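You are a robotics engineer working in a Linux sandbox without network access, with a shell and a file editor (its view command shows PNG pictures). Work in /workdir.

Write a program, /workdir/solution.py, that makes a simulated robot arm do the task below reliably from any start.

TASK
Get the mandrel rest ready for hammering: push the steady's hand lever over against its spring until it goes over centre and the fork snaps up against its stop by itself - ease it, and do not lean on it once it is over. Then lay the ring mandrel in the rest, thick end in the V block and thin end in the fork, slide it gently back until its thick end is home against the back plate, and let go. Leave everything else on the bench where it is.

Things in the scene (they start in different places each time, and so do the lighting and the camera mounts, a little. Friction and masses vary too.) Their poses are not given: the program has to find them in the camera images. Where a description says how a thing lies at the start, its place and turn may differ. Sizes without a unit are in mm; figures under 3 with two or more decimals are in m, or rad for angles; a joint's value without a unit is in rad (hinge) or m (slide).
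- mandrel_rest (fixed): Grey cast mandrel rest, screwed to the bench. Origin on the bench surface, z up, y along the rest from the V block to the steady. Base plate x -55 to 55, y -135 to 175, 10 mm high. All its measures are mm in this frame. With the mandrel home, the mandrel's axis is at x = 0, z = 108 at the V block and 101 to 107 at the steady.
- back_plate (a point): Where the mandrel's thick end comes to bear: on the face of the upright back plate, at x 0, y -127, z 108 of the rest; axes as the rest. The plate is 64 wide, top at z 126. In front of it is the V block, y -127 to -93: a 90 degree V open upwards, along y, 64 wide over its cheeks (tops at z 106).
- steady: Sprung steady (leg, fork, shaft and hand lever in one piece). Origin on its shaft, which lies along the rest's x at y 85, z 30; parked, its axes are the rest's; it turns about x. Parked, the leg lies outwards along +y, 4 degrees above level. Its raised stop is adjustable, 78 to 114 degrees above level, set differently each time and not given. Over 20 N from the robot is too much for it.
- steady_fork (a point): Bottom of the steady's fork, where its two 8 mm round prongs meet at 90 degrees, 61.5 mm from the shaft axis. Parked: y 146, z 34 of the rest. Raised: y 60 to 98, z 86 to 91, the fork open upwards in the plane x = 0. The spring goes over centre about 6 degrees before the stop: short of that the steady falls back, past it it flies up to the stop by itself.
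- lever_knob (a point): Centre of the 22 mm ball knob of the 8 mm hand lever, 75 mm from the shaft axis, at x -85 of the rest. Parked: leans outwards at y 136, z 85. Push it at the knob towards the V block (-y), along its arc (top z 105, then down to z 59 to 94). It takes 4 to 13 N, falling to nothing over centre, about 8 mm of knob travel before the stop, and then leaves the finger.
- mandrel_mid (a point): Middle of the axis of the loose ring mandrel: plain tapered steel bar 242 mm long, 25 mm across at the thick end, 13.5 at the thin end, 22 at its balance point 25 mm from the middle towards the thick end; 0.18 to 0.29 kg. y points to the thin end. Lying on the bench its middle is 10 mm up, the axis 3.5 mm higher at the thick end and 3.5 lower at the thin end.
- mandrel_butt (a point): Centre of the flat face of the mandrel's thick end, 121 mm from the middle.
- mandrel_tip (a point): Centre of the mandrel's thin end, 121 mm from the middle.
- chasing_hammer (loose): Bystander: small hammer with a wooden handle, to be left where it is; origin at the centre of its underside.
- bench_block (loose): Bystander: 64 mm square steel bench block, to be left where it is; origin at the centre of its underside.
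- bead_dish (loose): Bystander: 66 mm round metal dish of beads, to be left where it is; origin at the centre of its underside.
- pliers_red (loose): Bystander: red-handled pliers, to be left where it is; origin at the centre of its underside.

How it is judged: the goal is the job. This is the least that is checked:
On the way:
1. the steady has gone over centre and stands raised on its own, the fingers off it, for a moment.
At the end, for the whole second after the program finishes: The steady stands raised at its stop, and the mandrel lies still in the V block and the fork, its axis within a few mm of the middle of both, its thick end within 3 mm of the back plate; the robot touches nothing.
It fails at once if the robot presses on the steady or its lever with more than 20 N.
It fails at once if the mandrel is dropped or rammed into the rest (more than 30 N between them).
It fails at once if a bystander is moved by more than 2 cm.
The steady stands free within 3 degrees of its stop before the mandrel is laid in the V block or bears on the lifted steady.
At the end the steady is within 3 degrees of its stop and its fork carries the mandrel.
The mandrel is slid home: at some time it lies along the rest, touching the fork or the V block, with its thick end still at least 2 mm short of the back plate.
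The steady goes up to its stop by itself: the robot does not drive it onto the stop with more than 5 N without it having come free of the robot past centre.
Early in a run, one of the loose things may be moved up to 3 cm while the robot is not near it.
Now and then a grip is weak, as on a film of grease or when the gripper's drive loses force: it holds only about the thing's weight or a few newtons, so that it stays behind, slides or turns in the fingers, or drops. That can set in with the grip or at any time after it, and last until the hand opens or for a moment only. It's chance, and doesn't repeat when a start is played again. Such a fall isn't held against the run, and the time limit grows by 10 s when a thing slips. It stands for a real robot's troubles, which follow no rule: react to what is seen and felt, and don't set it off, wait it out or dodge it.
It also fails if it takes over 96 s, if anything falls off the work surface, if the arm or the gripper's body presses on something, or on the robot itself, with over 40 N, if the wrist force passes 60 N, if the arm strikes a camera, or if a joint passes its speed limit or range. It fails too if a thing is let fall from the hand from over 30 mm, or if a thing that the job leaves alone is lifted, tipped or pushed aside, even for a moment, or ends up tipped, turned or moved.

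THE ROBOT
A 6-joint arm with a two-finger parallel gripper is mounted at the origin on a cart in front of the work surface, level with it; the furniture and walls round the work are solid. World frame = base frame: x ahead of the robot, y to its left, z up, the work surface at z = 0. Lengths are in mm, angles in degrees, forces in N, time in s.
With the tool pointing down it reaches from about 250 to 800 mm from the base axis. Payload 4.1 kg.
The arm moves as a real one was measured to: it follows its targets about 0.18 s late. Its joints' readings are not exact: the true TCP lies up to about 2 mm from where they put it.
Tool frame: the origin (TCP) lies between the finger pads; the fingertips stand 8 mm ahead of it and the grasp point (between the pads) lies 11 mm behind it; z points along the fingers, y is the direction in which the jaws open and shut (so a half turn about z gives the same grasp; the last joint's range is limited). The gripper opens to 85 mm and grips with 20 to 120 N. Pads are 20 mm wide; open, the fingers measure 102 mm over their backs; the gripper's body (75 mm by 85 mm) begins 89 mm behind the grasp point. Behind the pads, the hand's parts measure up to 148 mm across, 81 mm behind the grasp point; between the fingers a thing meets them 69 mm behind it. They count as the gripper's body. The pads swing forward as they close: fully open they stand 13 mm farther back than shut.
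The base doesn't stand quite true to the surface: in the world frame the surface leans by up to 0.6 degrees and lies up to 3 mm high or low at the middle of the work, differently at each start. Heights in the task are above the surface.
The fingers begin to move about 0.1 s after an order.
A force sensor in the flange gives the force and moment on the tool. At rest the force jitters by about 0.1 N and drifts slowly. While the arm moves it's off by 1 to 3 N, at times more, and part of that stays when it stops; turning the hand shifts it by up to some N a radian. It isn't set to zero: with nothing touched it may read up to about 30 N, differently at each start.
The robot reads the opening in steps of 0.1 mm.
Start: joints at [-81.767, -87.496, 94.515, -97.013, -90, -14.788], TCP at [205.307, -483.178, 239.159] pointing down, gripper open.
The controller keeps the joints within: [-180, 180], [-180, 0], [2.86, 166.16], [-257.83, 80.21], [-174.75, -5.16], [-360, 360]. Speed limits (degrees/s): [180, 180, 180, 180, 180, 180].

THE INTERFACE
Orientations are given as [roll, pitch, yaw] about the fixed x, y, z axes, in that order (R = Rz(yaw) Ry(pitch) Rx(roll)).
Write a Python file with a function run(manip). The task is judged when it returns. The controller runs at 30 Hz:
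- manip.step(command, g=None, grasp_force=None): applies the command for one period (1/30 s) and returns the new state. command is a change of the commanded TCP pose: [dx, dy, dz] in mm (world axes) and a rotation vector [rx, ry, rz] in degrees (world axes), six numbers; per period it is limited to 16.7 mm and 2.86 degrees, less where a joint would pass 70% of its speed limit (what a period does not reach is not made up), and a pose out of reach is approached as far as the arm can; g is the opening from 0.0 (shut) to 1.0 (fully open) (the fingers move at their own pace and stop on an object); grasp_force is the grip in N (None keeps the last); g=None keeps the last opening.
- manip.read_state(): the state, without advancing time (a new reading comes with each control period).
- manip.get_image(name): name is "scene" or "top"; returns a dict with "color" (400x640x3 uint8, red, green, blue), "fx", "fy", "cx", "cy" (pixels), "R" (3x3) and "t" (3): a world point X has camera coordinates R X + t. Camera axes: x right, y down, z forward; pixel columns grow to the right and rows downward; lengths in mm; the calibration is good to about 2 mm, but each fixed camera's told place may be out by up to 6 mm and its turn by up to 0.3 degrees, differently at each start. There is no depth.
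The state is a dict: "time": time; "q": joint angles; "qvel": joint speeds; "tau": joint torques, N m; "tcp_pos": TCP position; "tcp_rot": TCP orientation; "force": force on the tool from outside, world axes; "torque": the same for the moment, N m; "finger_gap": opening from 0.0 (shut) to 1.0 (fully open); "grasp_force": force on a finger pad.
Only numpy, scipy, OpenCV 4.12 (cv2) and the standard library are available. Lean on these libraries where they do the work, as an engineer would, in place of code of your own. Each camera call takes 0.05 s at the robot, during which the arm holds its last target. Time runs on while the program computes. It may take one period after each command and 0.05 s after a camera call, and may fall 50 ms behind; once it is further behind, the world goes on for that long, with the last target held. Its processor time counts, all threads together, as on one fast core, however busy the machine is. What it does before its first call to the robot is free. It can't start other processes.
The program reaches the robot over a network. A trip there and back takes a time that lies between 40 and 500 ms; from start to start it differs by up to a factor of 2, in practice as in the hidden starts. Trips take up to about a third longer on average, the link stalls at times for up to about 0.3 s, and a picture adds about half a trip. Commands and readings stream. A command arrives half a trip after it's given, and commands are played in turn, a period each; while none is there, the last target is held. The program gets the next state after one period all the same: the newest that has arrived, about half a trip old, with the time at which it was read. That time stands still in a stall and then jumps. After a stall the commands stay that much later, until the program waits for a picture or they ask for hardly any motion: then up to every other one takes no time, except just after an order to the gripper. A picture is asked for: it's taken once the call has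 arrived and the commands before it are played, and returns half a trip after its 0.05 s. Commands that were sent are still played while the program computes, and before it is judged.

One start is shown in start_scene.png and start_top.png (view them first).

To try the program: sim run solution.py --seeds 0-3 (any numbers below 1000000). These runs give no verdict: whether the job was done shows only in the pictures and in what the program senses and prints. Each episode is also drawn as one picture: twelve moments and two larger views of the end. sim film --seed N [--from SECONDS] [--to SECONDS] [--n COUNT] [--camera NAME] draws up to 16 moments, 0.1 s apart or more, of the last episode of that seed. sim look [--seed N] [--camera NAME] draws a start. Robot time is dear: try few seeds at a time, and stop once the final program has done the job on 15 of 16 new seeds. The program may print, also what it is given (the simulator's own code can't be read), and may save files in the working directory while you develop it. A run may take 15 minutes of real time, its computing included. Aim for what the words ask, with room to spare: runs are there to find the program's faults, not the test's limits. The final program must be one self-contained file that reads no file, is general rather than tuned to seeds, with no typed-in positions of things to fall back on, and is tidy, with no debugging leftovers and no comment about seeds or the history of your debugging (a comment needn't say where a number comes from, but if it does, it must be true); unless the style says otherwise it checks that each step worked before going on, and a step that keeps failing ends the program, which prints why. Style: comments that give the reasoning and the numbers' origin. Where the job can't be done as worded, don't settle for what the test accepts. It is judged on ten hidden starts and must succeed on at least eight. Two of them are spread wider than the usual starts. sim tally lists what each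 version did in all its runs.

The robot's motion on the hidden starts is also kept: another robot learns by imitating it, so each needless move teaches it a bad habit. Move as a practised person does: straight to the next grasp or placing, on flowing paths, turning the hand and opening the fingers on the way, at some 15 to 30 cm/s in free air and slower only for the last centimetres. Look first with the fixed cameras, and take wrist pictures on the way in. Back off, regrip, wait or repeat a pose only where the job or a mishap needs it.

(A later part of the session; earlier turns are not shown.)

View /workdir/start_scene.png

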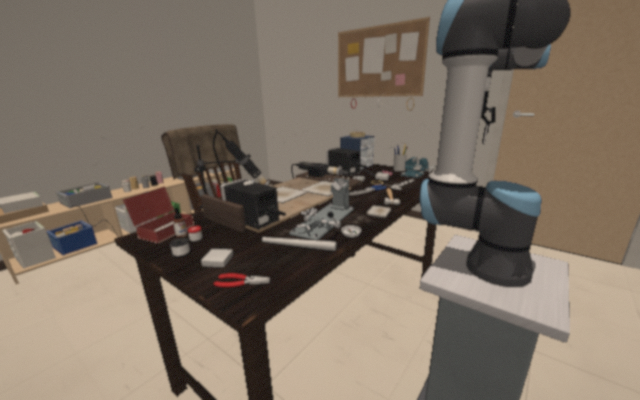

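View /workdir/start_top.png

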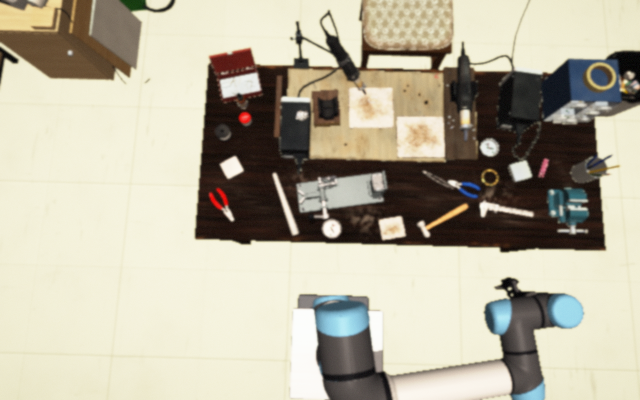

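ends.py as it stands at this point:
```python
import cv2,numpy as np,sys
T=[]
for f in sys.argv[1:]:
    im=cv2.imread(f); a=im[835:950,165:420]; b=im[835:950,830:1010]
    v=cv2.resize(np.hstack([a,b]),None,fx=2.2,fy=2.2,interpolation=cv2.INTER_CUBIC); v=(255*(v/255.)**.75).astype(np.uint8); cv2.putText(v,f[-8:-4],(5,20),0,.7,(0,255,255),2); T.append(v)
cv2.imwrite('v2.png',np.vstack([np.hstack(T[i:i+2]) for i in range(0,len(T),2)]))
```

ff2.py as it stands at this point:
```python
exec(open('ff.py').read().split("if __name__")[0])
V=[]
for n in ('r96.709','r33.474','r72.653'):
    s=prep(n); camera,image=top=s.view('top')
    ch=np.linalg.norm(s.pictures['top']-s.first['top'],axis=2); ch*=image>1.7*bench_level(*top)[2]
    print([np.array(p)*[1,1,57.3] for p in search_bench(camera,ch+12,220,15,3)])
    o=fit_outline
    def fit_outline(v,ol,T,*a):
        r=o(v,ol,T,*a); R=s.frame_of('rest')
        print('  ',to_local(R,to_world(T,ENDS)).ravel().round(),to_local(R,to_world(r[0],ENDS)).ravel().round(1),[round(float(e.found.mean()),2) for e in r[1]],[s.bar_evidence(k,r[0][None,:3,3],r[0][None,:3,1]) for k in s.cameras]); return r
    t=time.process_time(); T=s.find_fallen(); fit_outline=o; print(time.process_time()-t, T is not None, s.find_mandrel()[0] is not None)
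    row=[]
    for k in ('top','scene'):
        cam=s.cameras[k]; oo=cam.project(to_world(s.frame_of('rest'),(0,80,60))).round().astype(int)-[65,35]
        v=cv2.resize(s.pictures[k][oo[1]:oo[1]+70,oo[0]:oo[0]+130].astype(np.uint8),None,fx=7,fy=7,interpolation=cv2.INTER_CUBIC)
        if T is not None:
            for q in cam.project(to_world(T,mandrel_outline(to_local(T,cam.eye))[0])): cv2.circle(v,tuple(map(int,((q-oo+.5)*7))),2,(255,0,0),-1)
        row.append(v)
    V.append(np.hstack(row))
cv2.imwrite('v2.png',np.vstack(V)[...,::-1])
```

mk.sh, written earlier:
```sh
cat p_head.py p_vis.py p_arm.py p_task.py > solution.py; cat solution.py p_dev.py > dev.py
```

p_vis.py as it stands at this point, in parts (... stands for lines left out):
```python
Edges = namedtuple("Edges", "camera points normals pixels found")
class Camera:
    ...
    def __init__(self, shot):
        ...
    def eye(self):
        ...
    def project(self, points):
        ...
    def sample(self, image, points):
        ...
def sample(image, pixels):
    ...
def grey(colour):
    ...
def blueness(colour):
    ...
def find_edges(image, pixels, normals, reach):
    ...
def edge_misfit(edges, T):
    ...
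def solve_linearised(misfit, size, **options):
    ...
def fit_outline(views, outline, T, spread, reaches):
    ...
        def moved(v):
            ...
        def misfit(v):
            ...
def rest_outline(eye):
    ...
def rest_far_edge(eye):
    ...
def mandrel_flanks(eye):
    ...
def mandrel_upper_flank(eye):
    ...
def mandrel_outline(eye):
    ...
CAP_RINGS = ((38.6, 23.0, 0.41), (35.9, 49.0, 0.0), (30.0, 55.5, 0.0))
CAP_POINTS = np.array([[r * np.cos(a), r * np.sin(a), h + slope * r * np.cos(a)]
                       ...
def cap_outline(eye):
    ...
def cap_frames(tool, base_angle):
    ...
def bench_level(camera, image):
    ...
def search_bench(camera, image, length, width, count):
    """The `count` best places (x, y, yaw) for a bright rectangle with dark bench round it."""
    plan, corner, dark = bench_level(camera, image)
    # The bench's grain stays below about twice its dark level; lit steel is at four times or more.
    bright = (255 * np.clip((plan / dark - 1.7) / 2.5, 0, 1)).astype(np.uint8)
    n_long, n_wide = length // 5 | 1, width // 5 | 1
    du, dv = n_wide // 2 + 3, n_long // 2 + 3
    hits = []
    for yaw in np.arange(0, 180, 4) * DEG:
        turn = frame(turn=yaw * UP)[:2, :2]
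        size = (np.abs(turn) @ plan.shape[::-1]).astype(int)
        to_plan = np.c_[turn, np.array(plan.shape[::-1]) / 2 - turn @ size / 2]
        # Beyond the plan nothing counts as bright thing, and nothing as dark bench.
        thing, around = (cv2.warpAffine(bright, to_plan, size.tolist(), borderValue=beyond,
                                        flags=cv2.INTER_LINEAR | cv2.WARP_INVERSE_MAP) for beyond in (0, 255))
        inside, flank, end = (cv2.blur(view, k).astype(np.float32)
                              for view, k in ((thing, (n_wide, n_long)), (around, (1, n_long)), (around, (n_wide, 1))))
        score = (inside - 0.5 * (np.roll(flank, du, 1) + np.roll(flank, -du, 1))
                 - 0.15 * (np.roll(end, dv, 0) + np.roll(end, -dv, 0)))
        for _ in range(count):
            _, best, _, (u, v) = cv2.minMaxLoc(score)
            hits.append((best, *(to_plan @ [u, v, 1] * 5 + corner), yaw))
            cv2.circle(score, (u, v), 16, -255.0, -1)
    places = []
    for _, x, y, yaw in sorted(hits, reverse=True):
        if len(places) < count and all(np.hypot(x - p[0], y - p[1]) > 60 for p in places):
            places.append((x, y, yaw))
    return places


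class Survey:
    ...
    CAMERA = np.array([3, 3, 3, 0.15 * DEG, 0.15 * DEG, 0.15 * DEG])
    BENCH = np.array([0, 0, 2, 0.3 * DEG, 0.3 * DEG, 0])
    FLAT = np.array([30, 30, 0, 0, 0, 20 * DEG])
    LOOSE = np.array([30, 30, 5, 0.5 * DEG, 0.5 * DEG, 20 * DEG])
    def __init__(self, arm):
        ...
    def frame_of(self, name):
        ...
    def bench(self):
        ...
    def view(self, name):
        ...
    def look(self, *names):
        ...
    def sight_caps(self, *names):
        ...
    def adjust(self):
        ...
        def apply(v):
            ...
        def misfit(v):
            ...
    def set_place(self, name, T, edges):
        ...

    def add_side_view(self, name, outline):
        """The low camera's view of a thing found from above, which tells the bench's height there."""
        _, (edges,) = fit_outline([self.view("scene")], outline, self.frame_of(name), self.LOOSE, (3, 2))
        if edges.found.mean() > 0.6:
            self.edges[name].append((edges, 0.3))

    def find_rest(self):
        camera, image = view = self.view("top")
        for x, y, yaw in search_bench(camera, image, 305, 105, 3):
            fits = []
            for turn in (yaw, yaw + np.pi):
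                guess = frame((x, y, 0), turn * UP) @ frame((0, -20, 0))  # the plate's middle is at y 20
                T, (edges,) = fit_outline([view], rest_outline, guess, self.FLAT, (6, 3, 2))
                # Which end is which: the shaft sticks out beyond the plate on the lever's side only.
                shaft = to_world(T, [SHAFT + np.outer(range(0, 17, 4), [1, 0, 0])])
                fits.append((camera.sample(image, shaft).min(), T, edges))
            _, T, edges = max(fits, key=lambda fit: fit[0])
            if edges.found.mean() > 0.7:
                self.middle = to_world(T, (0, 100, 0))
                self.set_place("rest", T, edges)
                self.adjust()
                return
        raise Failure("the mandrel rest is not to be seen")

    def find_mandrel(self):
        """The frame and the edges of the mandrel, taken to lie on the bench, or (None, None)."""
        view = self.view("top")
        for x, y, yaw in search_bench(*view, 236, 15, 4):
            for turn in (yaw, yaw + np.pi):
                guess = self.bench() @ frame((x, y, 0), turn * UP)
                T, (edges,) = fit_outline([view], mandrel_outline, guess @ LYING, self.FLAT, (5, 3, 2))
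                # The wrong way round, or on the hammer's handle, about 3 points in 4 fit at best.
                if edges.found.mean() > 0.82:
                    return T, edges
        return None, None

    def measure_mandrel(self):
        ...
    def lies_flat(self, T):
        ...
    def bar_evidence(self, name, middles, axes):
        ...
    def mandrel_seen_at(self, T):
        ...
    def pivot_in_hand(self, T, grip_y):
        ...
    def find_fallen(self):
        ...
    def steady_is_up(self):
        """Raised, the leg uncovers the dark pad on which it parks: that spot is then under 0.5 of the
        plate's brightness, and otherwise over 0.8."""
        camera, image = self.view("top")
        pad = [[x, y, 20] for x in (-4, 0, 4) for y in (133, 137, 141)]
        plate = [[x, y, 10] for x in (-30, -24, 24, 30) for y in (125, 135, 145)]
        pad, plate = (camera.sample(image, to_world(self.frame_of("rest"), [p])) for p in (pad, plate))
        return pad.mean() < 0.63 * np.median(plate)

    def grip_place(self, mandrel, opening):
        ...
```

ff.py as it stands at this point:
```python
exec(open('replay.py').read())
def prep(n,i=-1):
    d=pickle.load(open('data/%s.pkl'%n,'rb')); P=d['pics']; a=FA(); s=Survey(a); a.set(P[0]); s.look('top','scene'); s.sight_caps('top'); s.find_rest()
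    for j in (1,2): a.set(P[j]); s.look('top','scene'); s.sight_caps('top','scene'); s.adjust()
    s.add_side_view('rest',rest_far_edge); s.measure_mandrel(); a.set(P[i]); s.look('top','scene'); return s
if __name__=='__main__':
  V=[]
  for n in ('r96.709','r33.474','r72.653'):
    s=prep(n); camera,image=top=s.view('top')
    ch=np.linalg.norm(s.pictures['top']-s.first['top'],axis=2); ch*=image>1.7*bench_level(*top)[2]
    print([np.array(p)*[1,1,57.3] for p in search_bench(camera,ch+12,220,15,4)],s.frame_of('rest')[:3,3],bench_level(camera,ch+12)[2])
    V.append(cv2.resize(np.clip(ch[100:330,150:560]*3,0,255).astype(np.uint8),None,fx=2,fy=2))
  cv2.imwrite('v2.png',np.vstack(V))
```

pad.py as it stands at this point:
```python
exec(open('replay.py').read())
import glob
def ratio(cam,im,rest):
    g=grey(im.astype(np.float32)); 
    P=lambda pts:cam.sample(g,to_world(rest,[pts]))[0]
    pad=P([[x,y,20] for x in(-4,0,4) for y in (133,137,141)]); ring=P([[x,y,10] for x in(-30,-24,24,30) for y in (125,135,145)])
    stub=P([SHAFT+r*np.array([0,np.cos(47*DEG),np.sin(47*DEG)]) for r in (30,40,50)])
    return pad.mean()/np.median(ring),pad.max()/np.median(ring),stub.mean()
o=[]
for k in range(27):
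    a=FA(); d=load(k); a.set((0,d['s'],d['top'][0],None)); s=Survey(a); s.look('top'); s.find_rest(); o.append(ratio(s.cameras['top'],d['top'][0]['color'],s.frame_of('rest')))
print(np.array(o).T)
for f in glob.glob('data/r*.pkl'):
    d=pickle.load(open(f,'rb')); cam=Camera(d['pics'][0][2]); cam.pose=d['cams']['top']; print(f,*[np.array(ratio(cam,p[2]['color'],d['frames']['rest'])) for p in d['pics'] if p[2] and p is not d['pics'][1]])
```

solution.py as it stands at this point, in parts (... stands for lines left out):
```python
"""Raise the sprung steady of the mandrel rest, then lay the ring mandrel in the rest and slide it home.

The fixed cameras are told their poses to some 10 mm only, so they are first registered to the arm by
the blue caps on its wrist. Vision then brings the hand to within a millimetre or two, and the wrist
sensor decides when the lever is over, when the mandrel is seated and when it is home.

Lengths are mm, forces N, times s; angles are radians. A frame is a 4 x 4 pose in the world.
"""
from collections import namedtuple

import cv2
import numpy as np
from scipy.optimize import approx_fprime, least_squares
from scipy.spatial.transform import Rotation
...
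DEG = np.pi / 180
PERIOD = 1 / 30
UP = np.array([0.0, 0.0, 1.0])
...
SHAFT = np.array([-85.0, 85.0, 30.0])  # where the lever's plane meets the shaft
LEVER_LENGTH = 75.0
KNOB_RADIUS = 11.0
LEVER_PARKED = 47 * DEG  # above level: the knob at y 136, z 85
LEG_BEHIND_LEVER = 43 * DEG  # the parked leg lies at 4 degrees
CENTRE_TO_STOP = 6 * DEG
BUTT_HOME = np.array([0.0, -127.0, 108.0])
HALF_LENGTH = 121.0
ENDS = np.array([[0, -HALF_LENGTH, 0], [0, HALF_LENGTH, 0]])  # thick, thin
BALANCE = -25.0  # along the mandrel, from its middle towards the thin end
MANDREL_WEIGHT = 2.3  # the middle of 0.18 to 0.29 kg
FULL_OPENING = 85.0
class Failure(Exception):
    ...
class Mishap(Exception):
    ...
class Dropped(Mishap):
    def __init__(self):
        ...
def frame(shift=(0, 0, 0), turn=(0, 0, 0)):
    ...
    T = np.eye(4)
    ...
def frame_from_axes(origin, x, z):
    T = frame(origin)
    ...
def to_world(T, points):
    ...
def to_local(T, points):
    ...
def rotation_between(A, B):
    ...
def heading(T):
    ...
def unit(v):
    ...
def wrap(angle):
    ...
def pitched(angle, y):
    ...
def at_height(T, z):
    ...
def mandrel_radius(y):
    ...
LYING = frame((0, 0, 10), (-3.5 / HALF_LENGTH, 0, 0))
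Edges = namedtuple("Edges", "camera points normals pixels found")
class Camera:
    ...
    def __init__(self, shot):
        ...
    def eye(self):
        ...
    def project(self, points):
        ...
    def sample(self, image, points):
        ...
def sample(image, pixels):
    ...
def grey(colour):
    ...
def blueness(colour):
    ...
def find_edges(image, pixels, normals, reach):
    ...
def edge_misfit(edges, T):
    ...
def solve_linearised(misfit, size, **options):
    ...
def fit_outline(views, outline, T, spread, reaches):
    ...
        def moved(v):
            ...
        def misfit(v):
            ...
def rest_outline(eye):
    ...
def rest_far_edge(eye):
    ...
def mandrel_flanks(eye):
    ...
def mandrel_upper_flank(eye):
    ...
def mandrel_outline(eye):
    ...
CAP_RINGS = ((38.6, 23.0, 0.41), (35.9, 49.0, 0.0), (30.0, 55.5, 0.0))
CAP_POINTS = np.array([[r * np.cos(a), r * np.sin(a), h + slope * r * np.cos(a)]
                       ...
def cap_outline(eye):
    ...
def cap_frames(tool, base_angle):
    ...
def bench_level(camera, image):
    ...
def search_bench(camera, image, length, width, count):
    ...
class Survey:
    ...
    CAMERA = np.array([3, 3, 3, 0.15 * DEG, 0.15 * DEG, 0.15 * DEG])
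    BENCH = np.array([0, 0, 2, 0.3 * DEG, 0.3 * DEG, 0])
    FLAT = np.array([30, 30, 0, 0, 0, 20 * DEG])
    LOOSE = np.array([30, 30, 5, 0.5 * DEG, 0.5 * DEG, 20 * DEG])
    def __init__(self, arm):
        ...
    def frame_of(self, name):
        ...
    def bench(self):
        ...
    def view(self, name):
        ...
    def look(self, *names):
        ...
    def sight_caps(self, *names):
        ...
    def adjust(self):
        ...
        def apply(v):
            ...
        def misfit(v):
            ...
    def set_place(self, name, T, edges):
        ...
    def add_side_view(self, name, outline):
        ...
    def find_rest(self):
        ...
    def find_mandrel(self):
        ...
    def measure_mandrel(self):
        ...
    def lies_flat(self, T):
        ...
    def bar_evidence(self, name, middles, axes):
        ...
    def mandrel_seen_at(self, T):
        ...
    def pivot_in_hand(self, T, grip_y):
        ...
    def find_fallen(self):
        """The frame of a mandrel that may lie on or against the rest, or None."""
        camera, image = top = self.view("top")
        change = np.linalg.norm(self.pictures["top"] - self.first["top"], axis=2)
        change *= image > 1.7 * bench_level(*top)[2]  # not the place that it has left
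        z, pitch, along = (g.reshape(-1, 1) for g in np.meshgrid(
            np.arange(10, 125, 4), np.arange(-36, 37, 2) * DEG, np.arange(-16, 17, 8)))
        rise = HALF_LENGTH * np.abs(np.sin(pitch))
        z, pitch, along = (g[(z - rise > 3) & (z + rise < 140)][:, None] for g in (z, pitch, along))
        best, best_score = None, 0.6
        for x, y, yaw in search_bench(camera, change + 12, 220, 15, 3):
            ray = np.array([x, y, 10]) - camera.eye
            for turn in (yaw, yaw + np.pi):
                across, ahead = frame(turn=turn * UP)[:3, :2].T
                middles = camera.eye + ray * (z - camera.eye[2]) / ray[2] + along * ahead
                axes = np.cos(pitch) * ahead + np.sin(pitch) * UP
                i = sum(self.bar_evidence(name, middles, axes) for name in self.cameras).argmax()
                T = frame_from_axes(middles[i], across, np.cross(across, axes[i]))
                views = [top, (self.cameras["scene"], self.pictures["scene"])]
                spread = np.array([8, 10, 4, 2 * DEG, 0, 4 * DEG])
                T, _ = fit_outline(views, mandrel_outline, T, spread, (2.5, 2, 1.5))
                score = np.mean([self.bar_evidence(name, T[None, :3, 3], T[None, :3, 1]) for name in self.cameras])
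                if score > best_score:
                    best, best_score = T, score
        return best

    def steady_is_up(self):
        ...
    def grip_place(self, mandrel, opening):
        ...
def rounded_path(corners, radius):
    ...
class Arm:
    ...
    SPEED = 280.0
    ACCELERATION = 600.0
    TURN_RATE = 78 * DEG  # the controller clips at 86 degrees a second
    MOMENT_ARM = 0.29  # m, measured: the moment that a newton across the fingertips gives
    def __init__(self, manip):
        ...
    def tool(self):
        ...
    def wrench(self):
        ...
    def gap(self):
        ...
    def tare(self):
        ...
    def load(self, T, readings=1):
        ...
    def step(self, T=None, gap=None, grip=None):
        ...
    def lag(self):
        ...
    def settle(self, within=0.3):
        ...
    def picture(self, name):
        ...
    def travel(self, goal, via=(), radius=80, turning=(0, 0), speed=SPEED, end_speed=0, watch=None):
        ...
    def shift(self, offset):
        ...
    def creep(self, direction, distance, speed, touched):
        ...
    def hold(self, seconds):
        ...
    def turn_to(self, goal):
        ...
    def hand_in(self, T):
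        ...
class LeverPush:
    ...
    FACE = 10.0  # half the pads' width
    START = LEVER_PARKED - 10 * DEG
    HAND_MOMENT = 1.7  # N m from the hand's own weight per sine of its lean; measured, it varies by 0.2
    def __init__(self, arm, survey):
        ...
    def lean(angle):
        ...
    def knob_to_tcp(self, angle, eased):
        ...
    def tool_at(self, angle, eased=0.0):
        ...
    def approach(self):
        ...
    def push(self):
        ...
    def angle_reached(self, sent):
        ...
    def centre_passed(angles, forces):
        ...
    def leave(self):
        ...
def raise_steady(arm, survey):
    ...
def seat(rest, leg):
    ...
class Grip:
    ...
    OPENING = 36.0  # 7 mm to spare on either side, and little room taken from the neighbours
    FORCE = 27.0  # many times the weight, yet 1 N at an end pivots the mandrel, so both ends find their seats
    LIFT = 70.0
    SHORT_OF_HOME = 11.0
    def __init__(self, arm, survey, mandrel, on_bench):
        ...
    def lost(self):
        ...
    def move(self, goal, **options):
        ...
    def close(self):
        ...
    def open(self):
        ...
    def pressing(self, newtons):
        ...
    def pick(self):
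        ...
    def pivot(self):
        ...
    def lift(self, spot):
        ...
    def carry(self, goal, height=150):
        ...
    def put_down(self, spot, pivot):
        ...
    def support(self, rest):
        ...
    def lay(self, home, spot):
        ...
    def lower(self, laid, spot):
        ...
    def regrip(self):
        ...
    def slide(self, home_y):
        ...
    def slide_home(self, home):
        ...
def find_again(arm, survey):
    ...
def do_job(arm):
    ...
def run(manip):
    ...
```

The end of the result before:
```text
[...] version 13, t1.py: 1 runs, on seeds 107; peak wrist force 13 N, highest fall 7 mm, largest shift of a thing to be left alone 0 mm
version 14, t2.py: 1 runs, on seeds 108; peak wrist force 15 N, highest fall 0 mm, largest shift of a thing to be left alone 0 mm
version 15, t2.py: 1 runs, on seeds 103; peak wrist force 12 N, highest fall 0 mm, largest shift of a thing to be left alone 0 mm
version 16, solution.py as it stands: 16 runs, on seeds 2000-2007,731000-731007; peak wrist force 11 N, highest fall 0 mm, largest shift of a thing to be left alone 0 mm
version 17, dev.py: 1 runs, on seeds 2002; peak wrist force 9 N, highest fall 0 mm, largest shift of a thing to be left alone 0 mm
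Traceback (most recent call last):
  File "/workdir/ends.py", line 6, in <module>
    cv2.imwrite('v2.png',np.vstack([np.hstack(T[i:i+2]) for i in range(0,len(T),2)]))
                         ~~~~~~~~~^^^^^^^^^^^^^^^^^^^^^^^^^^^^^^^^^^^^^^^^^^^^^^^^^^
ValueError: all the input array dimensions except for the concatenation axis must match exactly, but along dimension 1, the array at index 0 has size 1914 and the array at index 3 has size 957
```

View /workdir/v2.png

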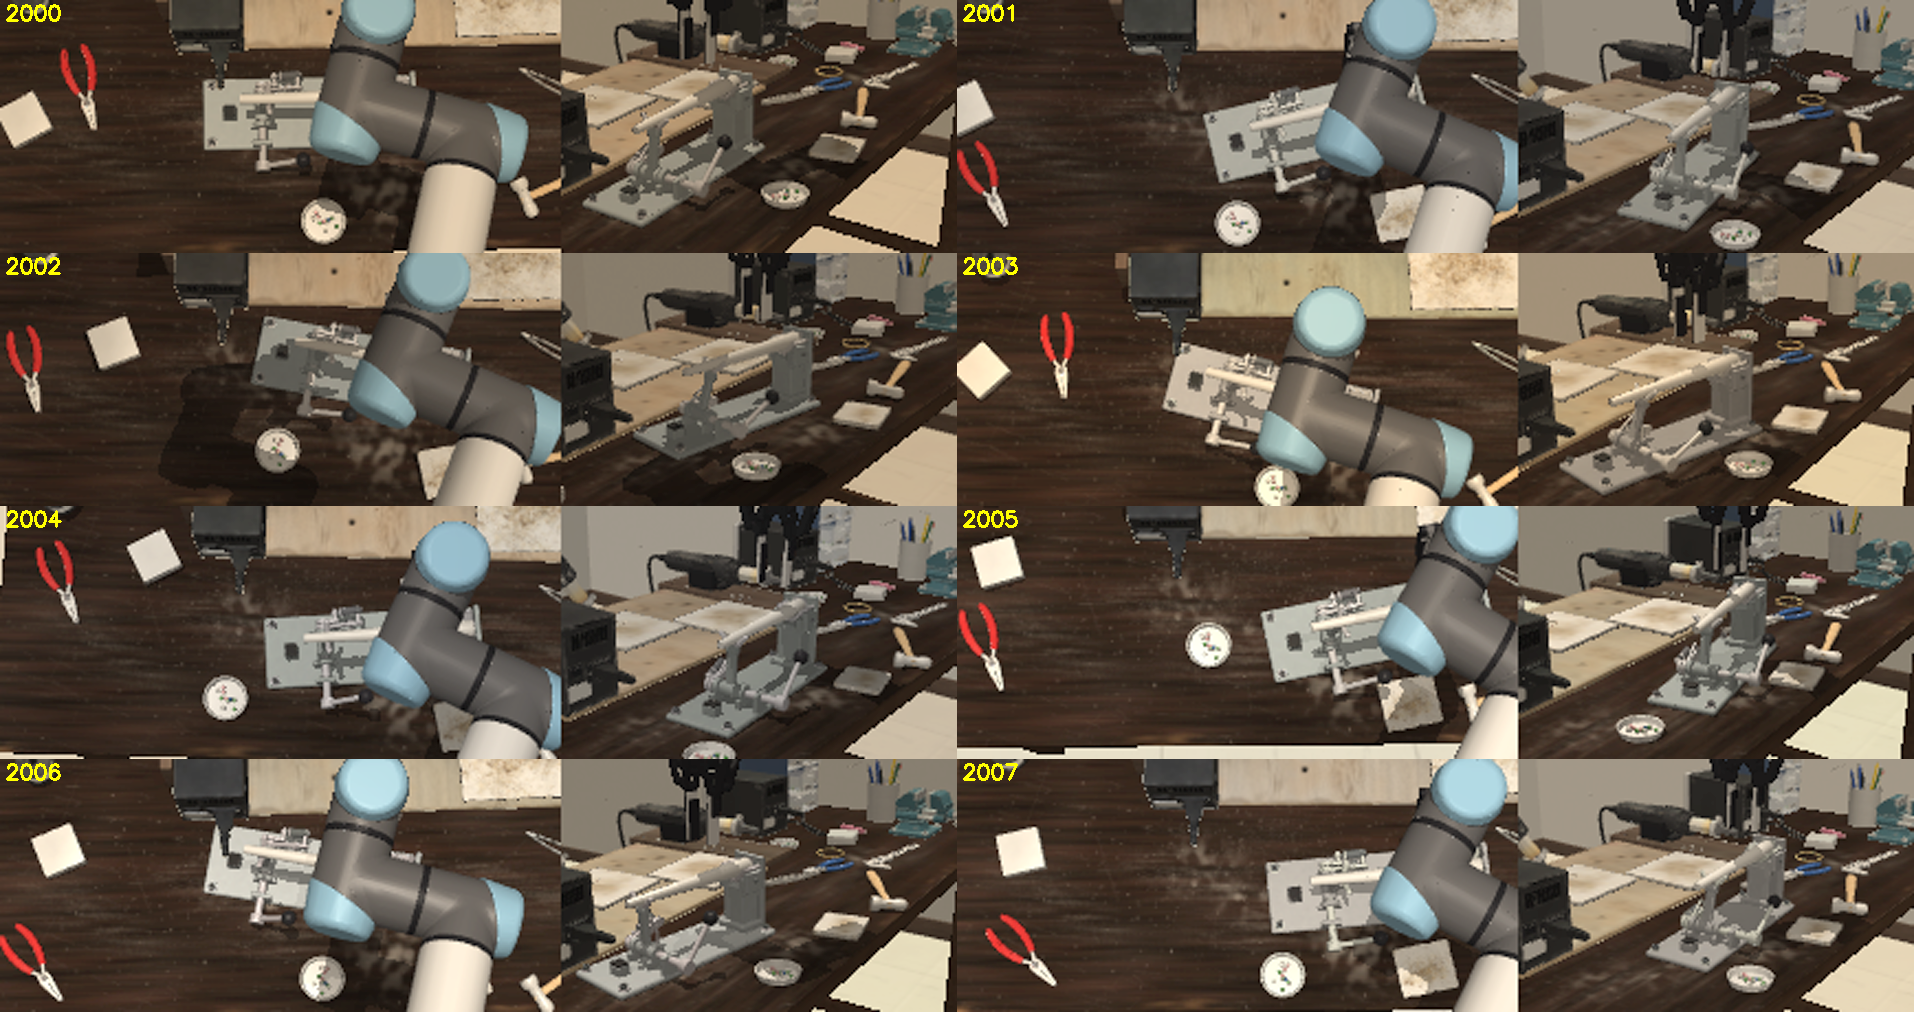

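```bash
cd /workdir; python3 ends.py $(grep drawn o.txt | awk '{print $NF}') $(grep drawn o.txt | awk '{print $NF}' | head -1); cp v2.png v1.png
for s in 731007 $(seq 3000 3139); do p=$(sim look --seed $s --camera top | awk '{print $2}'); mv $p data/top_$s.png; done
cat > st.py <<'E'
exec(open('replay.py').read())
import glob
ims=[load(k)['top'][0] for k in range(27)]
R=Rotation.from_matrix([i['R'] for i in ims]).mean().as_matrix(); C=np.mean([-i['R'].T@i['t'] for i in ims],0)
bad=[];S=[]
for f in sorted(glob.glob('data/top_*.png')):
    shot=dict(ims[0],R=R,t=-R@C,color=cv2.imread(f)[...,::-1].copy()); a=FA(); a.set((0,None,shot,None)); s=Survey(a); s.look('top')
    try: s.find_rest(); r=s.edges['rest'][0][0].found.mean(); h=heading(s.frame_of('rest'))/DEG; up=s.steady_is_up()
    except Failure: r=0;h=0;up=0
    T,e=s.find_mandrel(); m=0 if T is None else e.found.mean(); S.append((r,m))
    if r<.85 or m<.9 or abs(h)>30 or up:
        print(f,round(r,2),round(h),round(m,2),up,[np.round(np.array(p)*[1,1,57.3]) for p in search_bench(*s.view('top'),305,105,3)])
        v=cv2.resize(shot['color'][120:270,180:480],None,fx=2,fy=2,interpolation=cv2.INTER_CUBIC); cv2.putText(v,f[9:-4],(5,20),0,.6,(255,0,0),2); bad.append(v)
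print(len(S),np.percentile(S,[0,2,10,50],axis=0))
if bad: bad=bad[:18]; bad+=[bad[0]*0]*(-len(bad)%3); cv2.imwrite('v2.png',np.vstack([np.hstack(bad[i:i+3]) for i in range(0,len(bad),3)])[...,::-1])
E
python3 st.py
```

View /workdir/v1.png

View /workdir/v2.png

```text
data/top_3055.png 0 0 1.0 0 [array([ 295., -700.,    0.]), array([310., 325.,   0.]), array([310., 180.,   0.])]
data/top_3064.png 0 0 1.0 0 [array([310., 330.,   0.]), array([ 310., -640.,    0.]), array([310., 175.,   0.])]
data/top_731007.png 0 0 0.94 0 [array([ 310., -700.,    0.]), array([ 310., -615.,    0.]), array([ 310., -530.,    0.])]
165 [[0.   0.93]
 [0.91 0.94]
 [0.95 0.94]
 [0.99 1.  ]]
```

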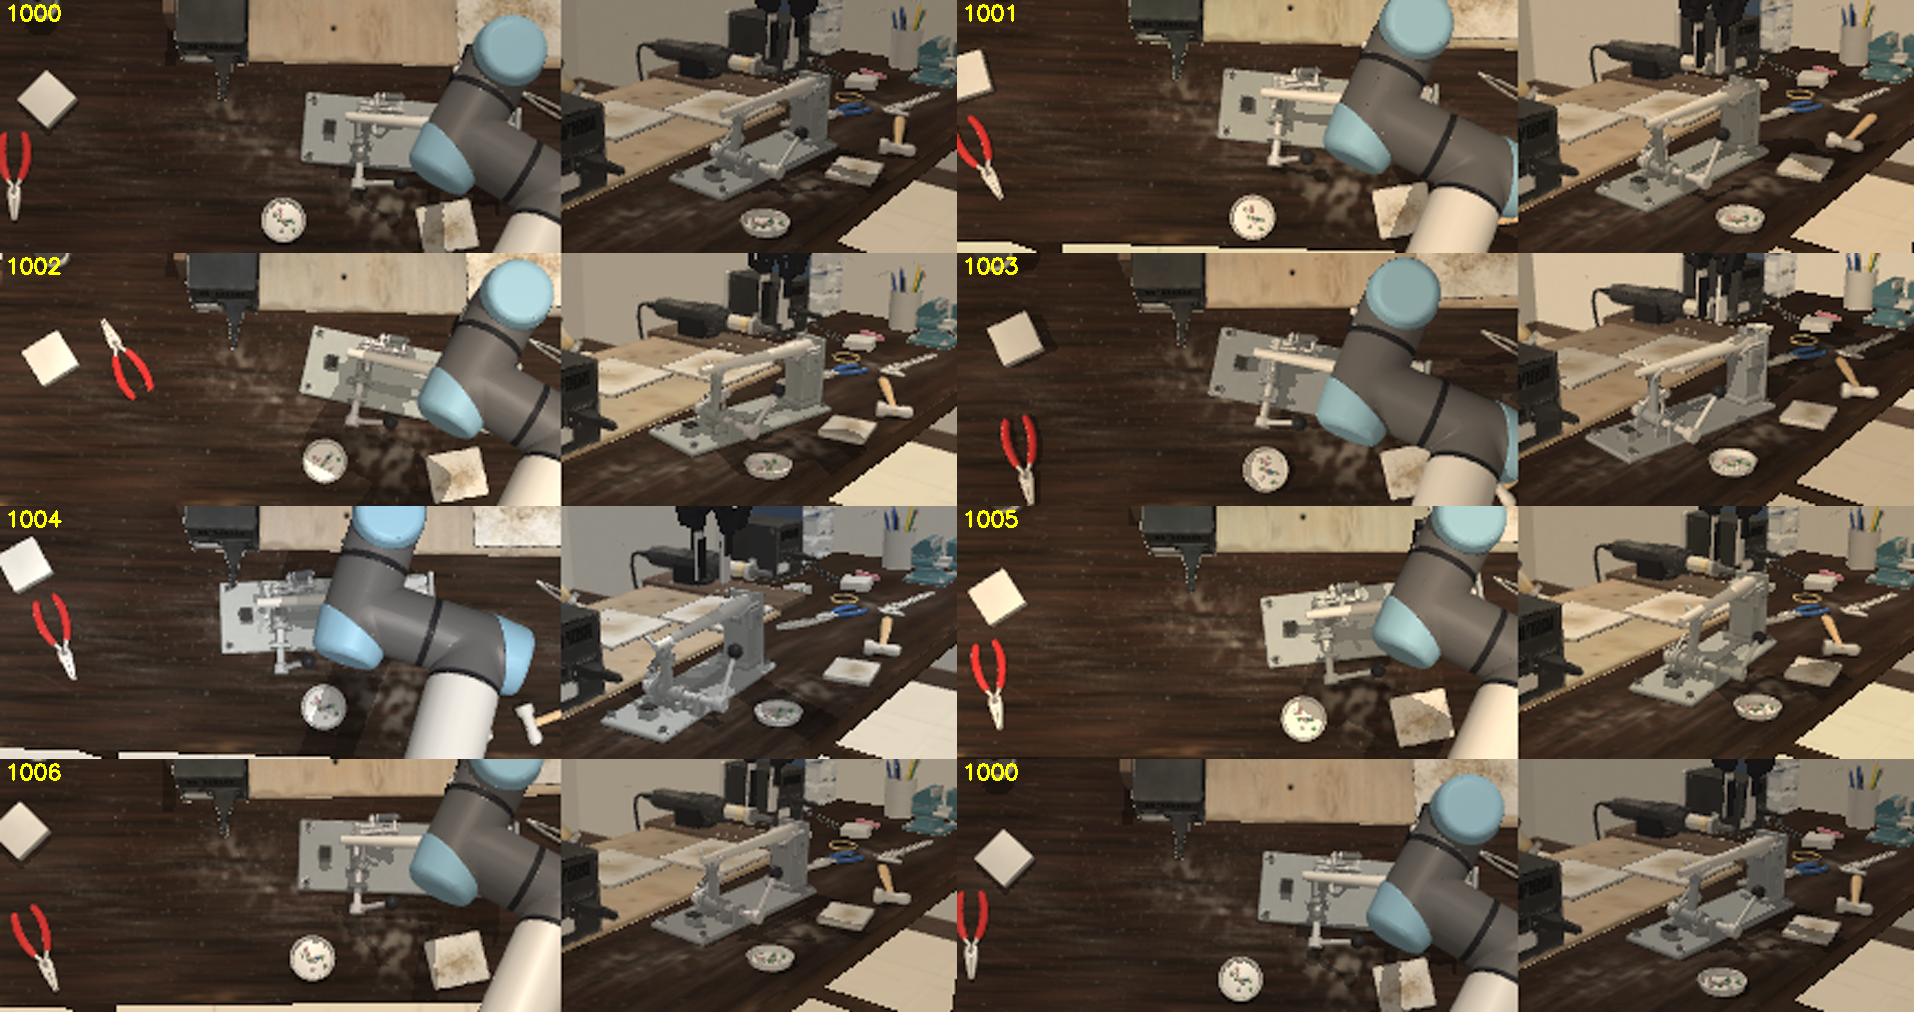

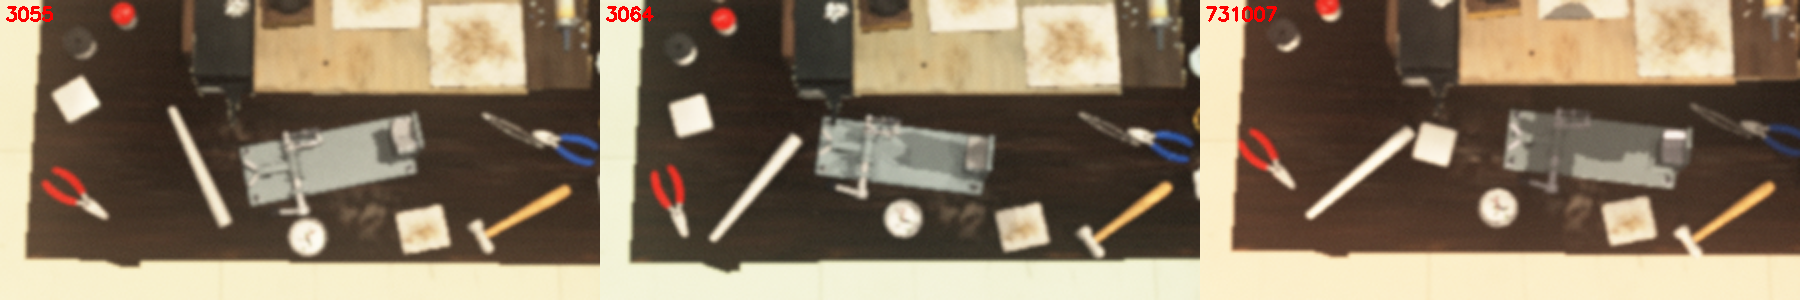

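```bash
cd /workdir; python3 - <<'E'
s=open('p_vis.py').read()
s=s.replace('''    # The bench's grain stays below about twice its dark level; lit steel is at four times or more.
    bright = (255 * np.clip((plan / dark - 1.7) / 2.5, 0, 1)).astype(np.uint8)''','''    # On a log scale a thing in shadow still stands out; lit steel is about six times as bright as the bench.
    bright = (255 * np.log(np.clip(plan / dark, 1, 6)) / np.log(6)).astype(np.uint8)''')
s=s.replace('''        score = (inside - 0.5 * (np.roll(flank, du, 1) + np.roll(flank, -du, 1))
                 - 0.15 * (np.roll(end, dv, 0) + np.roll(end, -dv, 0)))''','''        # The brighter flank counts, or the edge of the floor or of a board would pass for a thing.
        score = (inside - np.maximum(np.roll(flank, du, 1), np.roll(flank, -du, 1))
                 + 0.15 * (2 * inside - np.roll(end, dv, 0) - np.roll(end, -dv, 0)))''')
s=s.replace("cv2.circle(score, (u, v), 16, -255.0, -1)","cv2.circle(score, (u, v), 16, float(score.min()), -1)").replace("305, 105, 3)","305, 105, 5)")
s=s.replace('''that spot is then under 0.5 of the
        plate's brightness, and otherwise over 0.8."""''','''that spot is then under 0.4 of the
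        plate's brightness, and otherwise over 0.7. Haze lifts all levels, so black is taken from the bench."""''')
s=s.replace("        return pad.mean() < 0.63 * np.median(plate)","        black = 0.8 * bench_level(camera, image)[2]\n        return pad.mean() - black < 0.52 * (np.median(plate) - black)")
open('p_vis.py','w').write(s)
E
sh mk.sh; python3 st.py; sed 's/\.copy()); a=FA()/.copy()*0.45+22); a=FA()/; s/cv2.resize(shot\[.color.\]\[120:270,180:480\]/cv2.resize(shot["color"][120:270,180:480].astype(np.uint8)/' st.py > st2.py; python3 st2.py; python3 ff2.py | grep -v '^   '; python3 - <<'E'
exec(open('ff.py').read().split("if __name__")[0])
import glob
def ratio(s):
    camera,image=s.view('top'); R=s.frame_of('rest')
    pad=camera.sample(image,to_world(R,[[[x,y,20] for x in(-4,0,4) for y in (133,137,141)]])).mean(); pl=np.median(camera.sample(image,to_world(R,[[[x,y,10] for x in(-30,-24,24,30) for y in (125,135,145)]]))); b=.8*bench_level(camera,image)[2]; return (pad-b)/(pl-b)
up=[];dm=[]
for f in glob.glob('data/r*.pkl'):
    s=prep(f[5:-4],2); up.append(ratio(s)); dm.append(s.find_mandrel()[1].found.mean())
print(np.sort(up),np.sort(dm))
ims=[load(k)['top'][0] for k in range(27)]; R=Rotation.from_matrix([i['R'] for i in ims]).mean().as_matrix(); C=np.mean([-i['R'].T@i['t'] for i in ims],0); dn=[]
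for f in glob.glob('data/top_*.png'):
    a=FA(); a.set((0,None,dict(ims[0],R=R,t=-R@C,color=cv2.imread(f)[...,::-1].copy()),None)); s=Survey(a); s.look('top'); s.find_rest(); dn.append(ratio(s))
print(np.sort(dn)[:10])
E
```

```text
data/top_3046.png 0.76 2 0.96 False [array([600., -85.,   0.]), array([ 305., -645.,    0.]), array([595.,  -5.,   0.])]
data/top_3049.png 0.79 6 1.0 False [array([ 566., -127.,    4.]), array([ 310., -700.,    0.]), array([ 310., -615.,    0.])]
165 [[0.76 0.93]
 [0.91 0.94]
 [0.95 0.94]
 [0.99 1.  ]]
data/top_11.png 0 0 0.94 0 [array([ 290., -700.,    0.]), array([310., 355.,   0.]), array([ 295., -620.,    0.])]
data/top_3020.png 0 0 0.94 0 [array([ 310., -635.,    0.]), array([310., 390.,   0.]), array([ 310., -550.,    0.])]
data/top_3034.png 0 0 0.98 0 [array([295., 375.,   0.]), array([ 310., -675.,    0.]), array([300., 190.,   0.])]
data/top_3064.png 0 0 1.0 0 [array([ 310., -630.,    0.]), array([310., 310.,   0.]), array([310., 175.,   0.])]
data/top_3070.png 0 0 0.94 0 [array([310., 385.,   0.]), array([ 310., -700.,    0.]), array([ 310., -615.,    0.])]
data/top_3072.png 0 0 0.94 0 [array([305., 395.,   0.]), array([ 310., -695.,    0.]), array([ 310., -610.,    0.])]
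165 [[0.   0.93]
 [0.   0.94]
 [0.95 0.94]
 [0.99 1.  ]]
Traceback (most recent call last):
  File "/workdir/ff2.py", line 4, in <module>
    s=prep(n); camera,image=top=s.view('top')
  File "<string>", line 5, in prep
  File "<string>", line 367, in look
  File "<string>", line 120, in __init__
TypeError: 'NoneType' object is not subscriptable
Traceback (most recent call last):
  File "<stdin>", line 8, in <module>
  File "<string>", line 3, in prep
  File "<string>", line 367, in look
  File "<string>", line 120, in __init__
TypeError: 'NoneType' object is not subscriptable
```

```bash
cd /workdir; python3 - <<'E'
s=open('p_vis.py').read()
s=s.replace("size = (np.abs(turn) @ plan.shape[::-1]).astype(int)","size = (np.abs(turn) @ plan.shape[::-1]).astype(int) + [2 * du, 0]  # room for the flanks")
a=s.index('    def find_rest'); b=s.index('    def find_mandrel')
s=s[:a]+'''    def fit_rest(self, x, y, yaw):
        """The best fit near a place found by the search, which may be some 20 mm out lengthwise."""
        fits = []
        for middle in (20, 0, 40):  # the plate's middle is at y 20
            guess = frame((x, y, 0), yaw * UP) @ frame((0, -middle, 0))
            T, (edges,) = fit_outline([self.view("top")], rest_outline, guess, self.FLAT, (6, 3, 2))
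            fits.append((T, edges))
            if edges.found.mean() > 0.9:
                break
        return max(fits, key=lambda fit: fit[1].found.mean())

    def find_rest(self):
        camera, image = self.view("top")
        shaft = [SHAFT + np.outer(range(0, 17, 4), [1, 0, 0])]
        for x, y, yaw in search_bench(camera, image, 305, 105, 5):
            # Which end is which: the shaft sticks out beyond the plate on the lever's side only.
            fits = [self.fit_rest(x, y, turn) for turn in (yaw, yaw + np.pi)]
            T, edges = max(fits, key=lambda fit: camera.sample(image, to_world(fit[0], shaft)).min())
            if edges.found.mean() > 0.7 and (edges.points[:, 1] == 175).sum() > 6:  # the end fixes it lengthwise
                self.middle = to_world(T, (0, 100, 0))
                self.set_place("rest", T, edges)
                self.adjust()
                return
        raise Failure("the mandrel rest is not to be seen")

'''+s[b:]
open('p_vis.py','w').write(s)
E
sh mk.sh; python3 st.py; python3 st2.py; sed -i "s/a.set(P\[0\]); s.look('top','scene')/a.set(P[0]); s.look(*(['top','scene'] if P[0][3] else ['top']))/" ff.py; python3 - <<'E'
exec(open('ff.py').read().split("if __name__")[0])
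import glob
for n,i in (('r68.592',4),('r72.653',-1)):
    s=prep(n,i); T=s.find_fallen(); print(n,None if T is None else to_local(s.frame_of('rest'),to_world(T,ENDS)).ravel())
def ratio(s):
    camera,image=s.view('top'); R=s.frame_of('rest')
    pad=camera.sample(image,to_world(R,[[[x,y,20] for x in(-4,0,4) for y in (133,137,141)]])).mean(); pl=np.median(camera.sample(image,to_world(R,[[[x,y,10] for x in(-30,-24,24,30) for y in (125,135,145)]]))); b=.8*bench_level(camera,image)[2]; return (pad-b)/(pl-b)
up=[];dm=[];df=[]
for f in glob.glob('data/r*.pkl'):
    s=prep(f[5:-4],2); up.append(ratio(s)); dm.append(s.find_mandrel()[1].found.mean()); df.append(s.frame_of('rest')[:3,3]-pickle.load(open(f,'rb'))['frames']['rest'][:3,3])
print(np.sort(up),np.sort(dm),np.abs(df).max(0))
ims=[load(k)['top'][0] for k in range(27)]; R=Rotation.from_matrix([i['R'] for i in ims]).mean().as_matrix(); C=np.mean([-i['R'].T@i['t'] for i in ims],0); dn=[];tt=[]
for f in glob.glob('data/top_*.png'):
    a=FA(); a.set((0,None,dict(ims[0],R=R,t=-R@C,color=cv2.imread(f)[...,::-1].copy()),None)); s=Survey(a); s.look('top'); t=time.process_time(); s.find_rest(); tt.append(time.process_time()-t); dn.append(ratio(s))
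print(np.sort(dn)[:10],np.percentile(tt,[50,100]))
E
```

```text
165 [[0.91 0.93]
 [0.93 0.94]
 [0.95 0.94]
 [0.99 1.  ]]
165 [[0.91 0.93]
 [0.93 0.94]
 [0.95 0.94]
 [0.99 1.  ]]
r68.592 [-104.56  102.2    30.88   63.64  275.54   15.78]
r72.653 [-52.58 181.45 139.34  20.95 -16.1   20.44]
[0.16 0.19 0.19 0.2  0.21 0.21 0.23 0.24 0.24 0.24 0.25 0.26 0.26 0.26 0.26 0.27 0.29 0.32] [0.96 0.98 0.98 1.   1.   1.   1.   1.   1.   1.   1.   1.   1.   1.   1.   1.   1.   1.  ] [0.34 0.34 1.42]
[0.72 0.73 0.74 0.75 0.75 0.75 0.75 0.76 0.77 0.77] [0.14 0.25]
```

```bash
cd /workdir; python3 - <<'E'
exec(open('ff.py').read().split("if __name__")[0])
for n,i in (('r68.592',4),('r68.592',5),('r72.653',-1),('r72.653',-2),('r72.653',-3)):
    s=prep(n,i); T=s.find_fallen(); print(n,None if T is None else [s.bar_evidence(k,T[None,:3,3],T[None,:3,1]) for k in s.cameras])
E
```

```text
r68.592 [array([0.95], dtype=float32), array([0.92], dtype=float32)]
r68.592 [array([0.95], dtype=float32), array([0.91], dtype=float32)]
r72.653 [array([0.71], dtype=float32), array([0.5], dtype=float32)]
r72.653 None
r72.653 None
```

```bash
cd /workdir; sed -i 's/best, best_score = None, 0.6$/best, best_score = None, 0.7  # true fits scored 0.78 or more, false ones up to 0.61/' p_vis.py; sed -i 's/to within a millimetre or two, and the wrist/to within a few millimetres, and the wrist/' p_head.py; sh mk.sh; awk 'length>120{print FNR": "length}' solution.py; grep -n -i -E "seed|debug|pickle|open\(['\"]" solution.py; sim run solution.py --seeds 731007,540000-540007 > o.txt; grep -v -e drawn -e printed o.txt | sed 's/(forces smoothed.*limit)//'
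```

```text
seed 731007: ran (25.38 s, 0.41 s of it while the program computed)
  peaks : {'wrist_N': 8.97, 'joint_speed': 0.35}
    The back plate was felt -1.0 mm from where the cameras put it.
    Done: the steady is up and the mandrel is home.
seed 540000: ran (33.93 s, 0.62 s of it while the program computed)
  peaks : {'wrist_N': 8.89, 'joint_speed': 0.39}
    Mishap at 15.1 s: the mandrel has slipped out of the fingers.
    The back plate was felt -0.6 mm from where the cameras put it.
    Done: the steady is up and the mandrel is home.
seed 540001: ran (27.88 s, 0.28 s of it while the program computed)
  peaks : {'wrist_N': 10.27, 'joint_speed': 0.34}
    The back plate was felt -1.2 mm from where the cameras put it.
    Done: the steady is up and the mandrel is home.
seed 540002: ran (26.65 s, 0.38 s of it while the program computed)
  peaks : {'wrist_N': 11.29, 'joint_speed': 0.46}
    The back plate was felt +0.2 mm from where the cameras put it.
    Done: the steady is up and the mandrel is home.
seed 540003: ran (27.98 s, 0.42 s of it while the program computed)
  peaks : {'wrist_N': 9.54, 'joint_speed': 0.53}
    The back plate was felt -2.4 mm from where the cameras put it.
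    Done: the steady is up and the mandrel is home.
seed 540004: ran (25.5 s, 0.37 s of it while the program computed)
  peaks : {'wrist_N': 10.81, 'joint_speed': 0.51}
    The back plate was felt +0.7 mm from where the cameras put it.
    Done: the steady is up and the mandrel is home.
seed 540005: ran (25.13 s, 0.32 s of it while the program computed)
  peaks : {'wrist_N': 9.66, 'joint_speed': 0.34}
    The back plate was felt -0.8 mm from where the cameras put it.
    Done: the steady is up and the mandrel is home.
seed 540006: ran (25.27 s, 0.19 s of it while the program computed)
  peaks : {'wrist_N': 8.82, 'joint_speed': 0.51}
    The back plate was felt +1.9 mm from where the cameras put it.
    Done: the steady is up and the mandrel is home.
seed 540007: ran (27.23 s, 0.21 s of it while the program computed)
  peaks : {'wrist_N': 10.11, 'joint_speed': 0.35}
    The back plate was felt +1.5 mm from where the cameras put it.
    Done: the steady is up and the mandrel is home.
9 run
```

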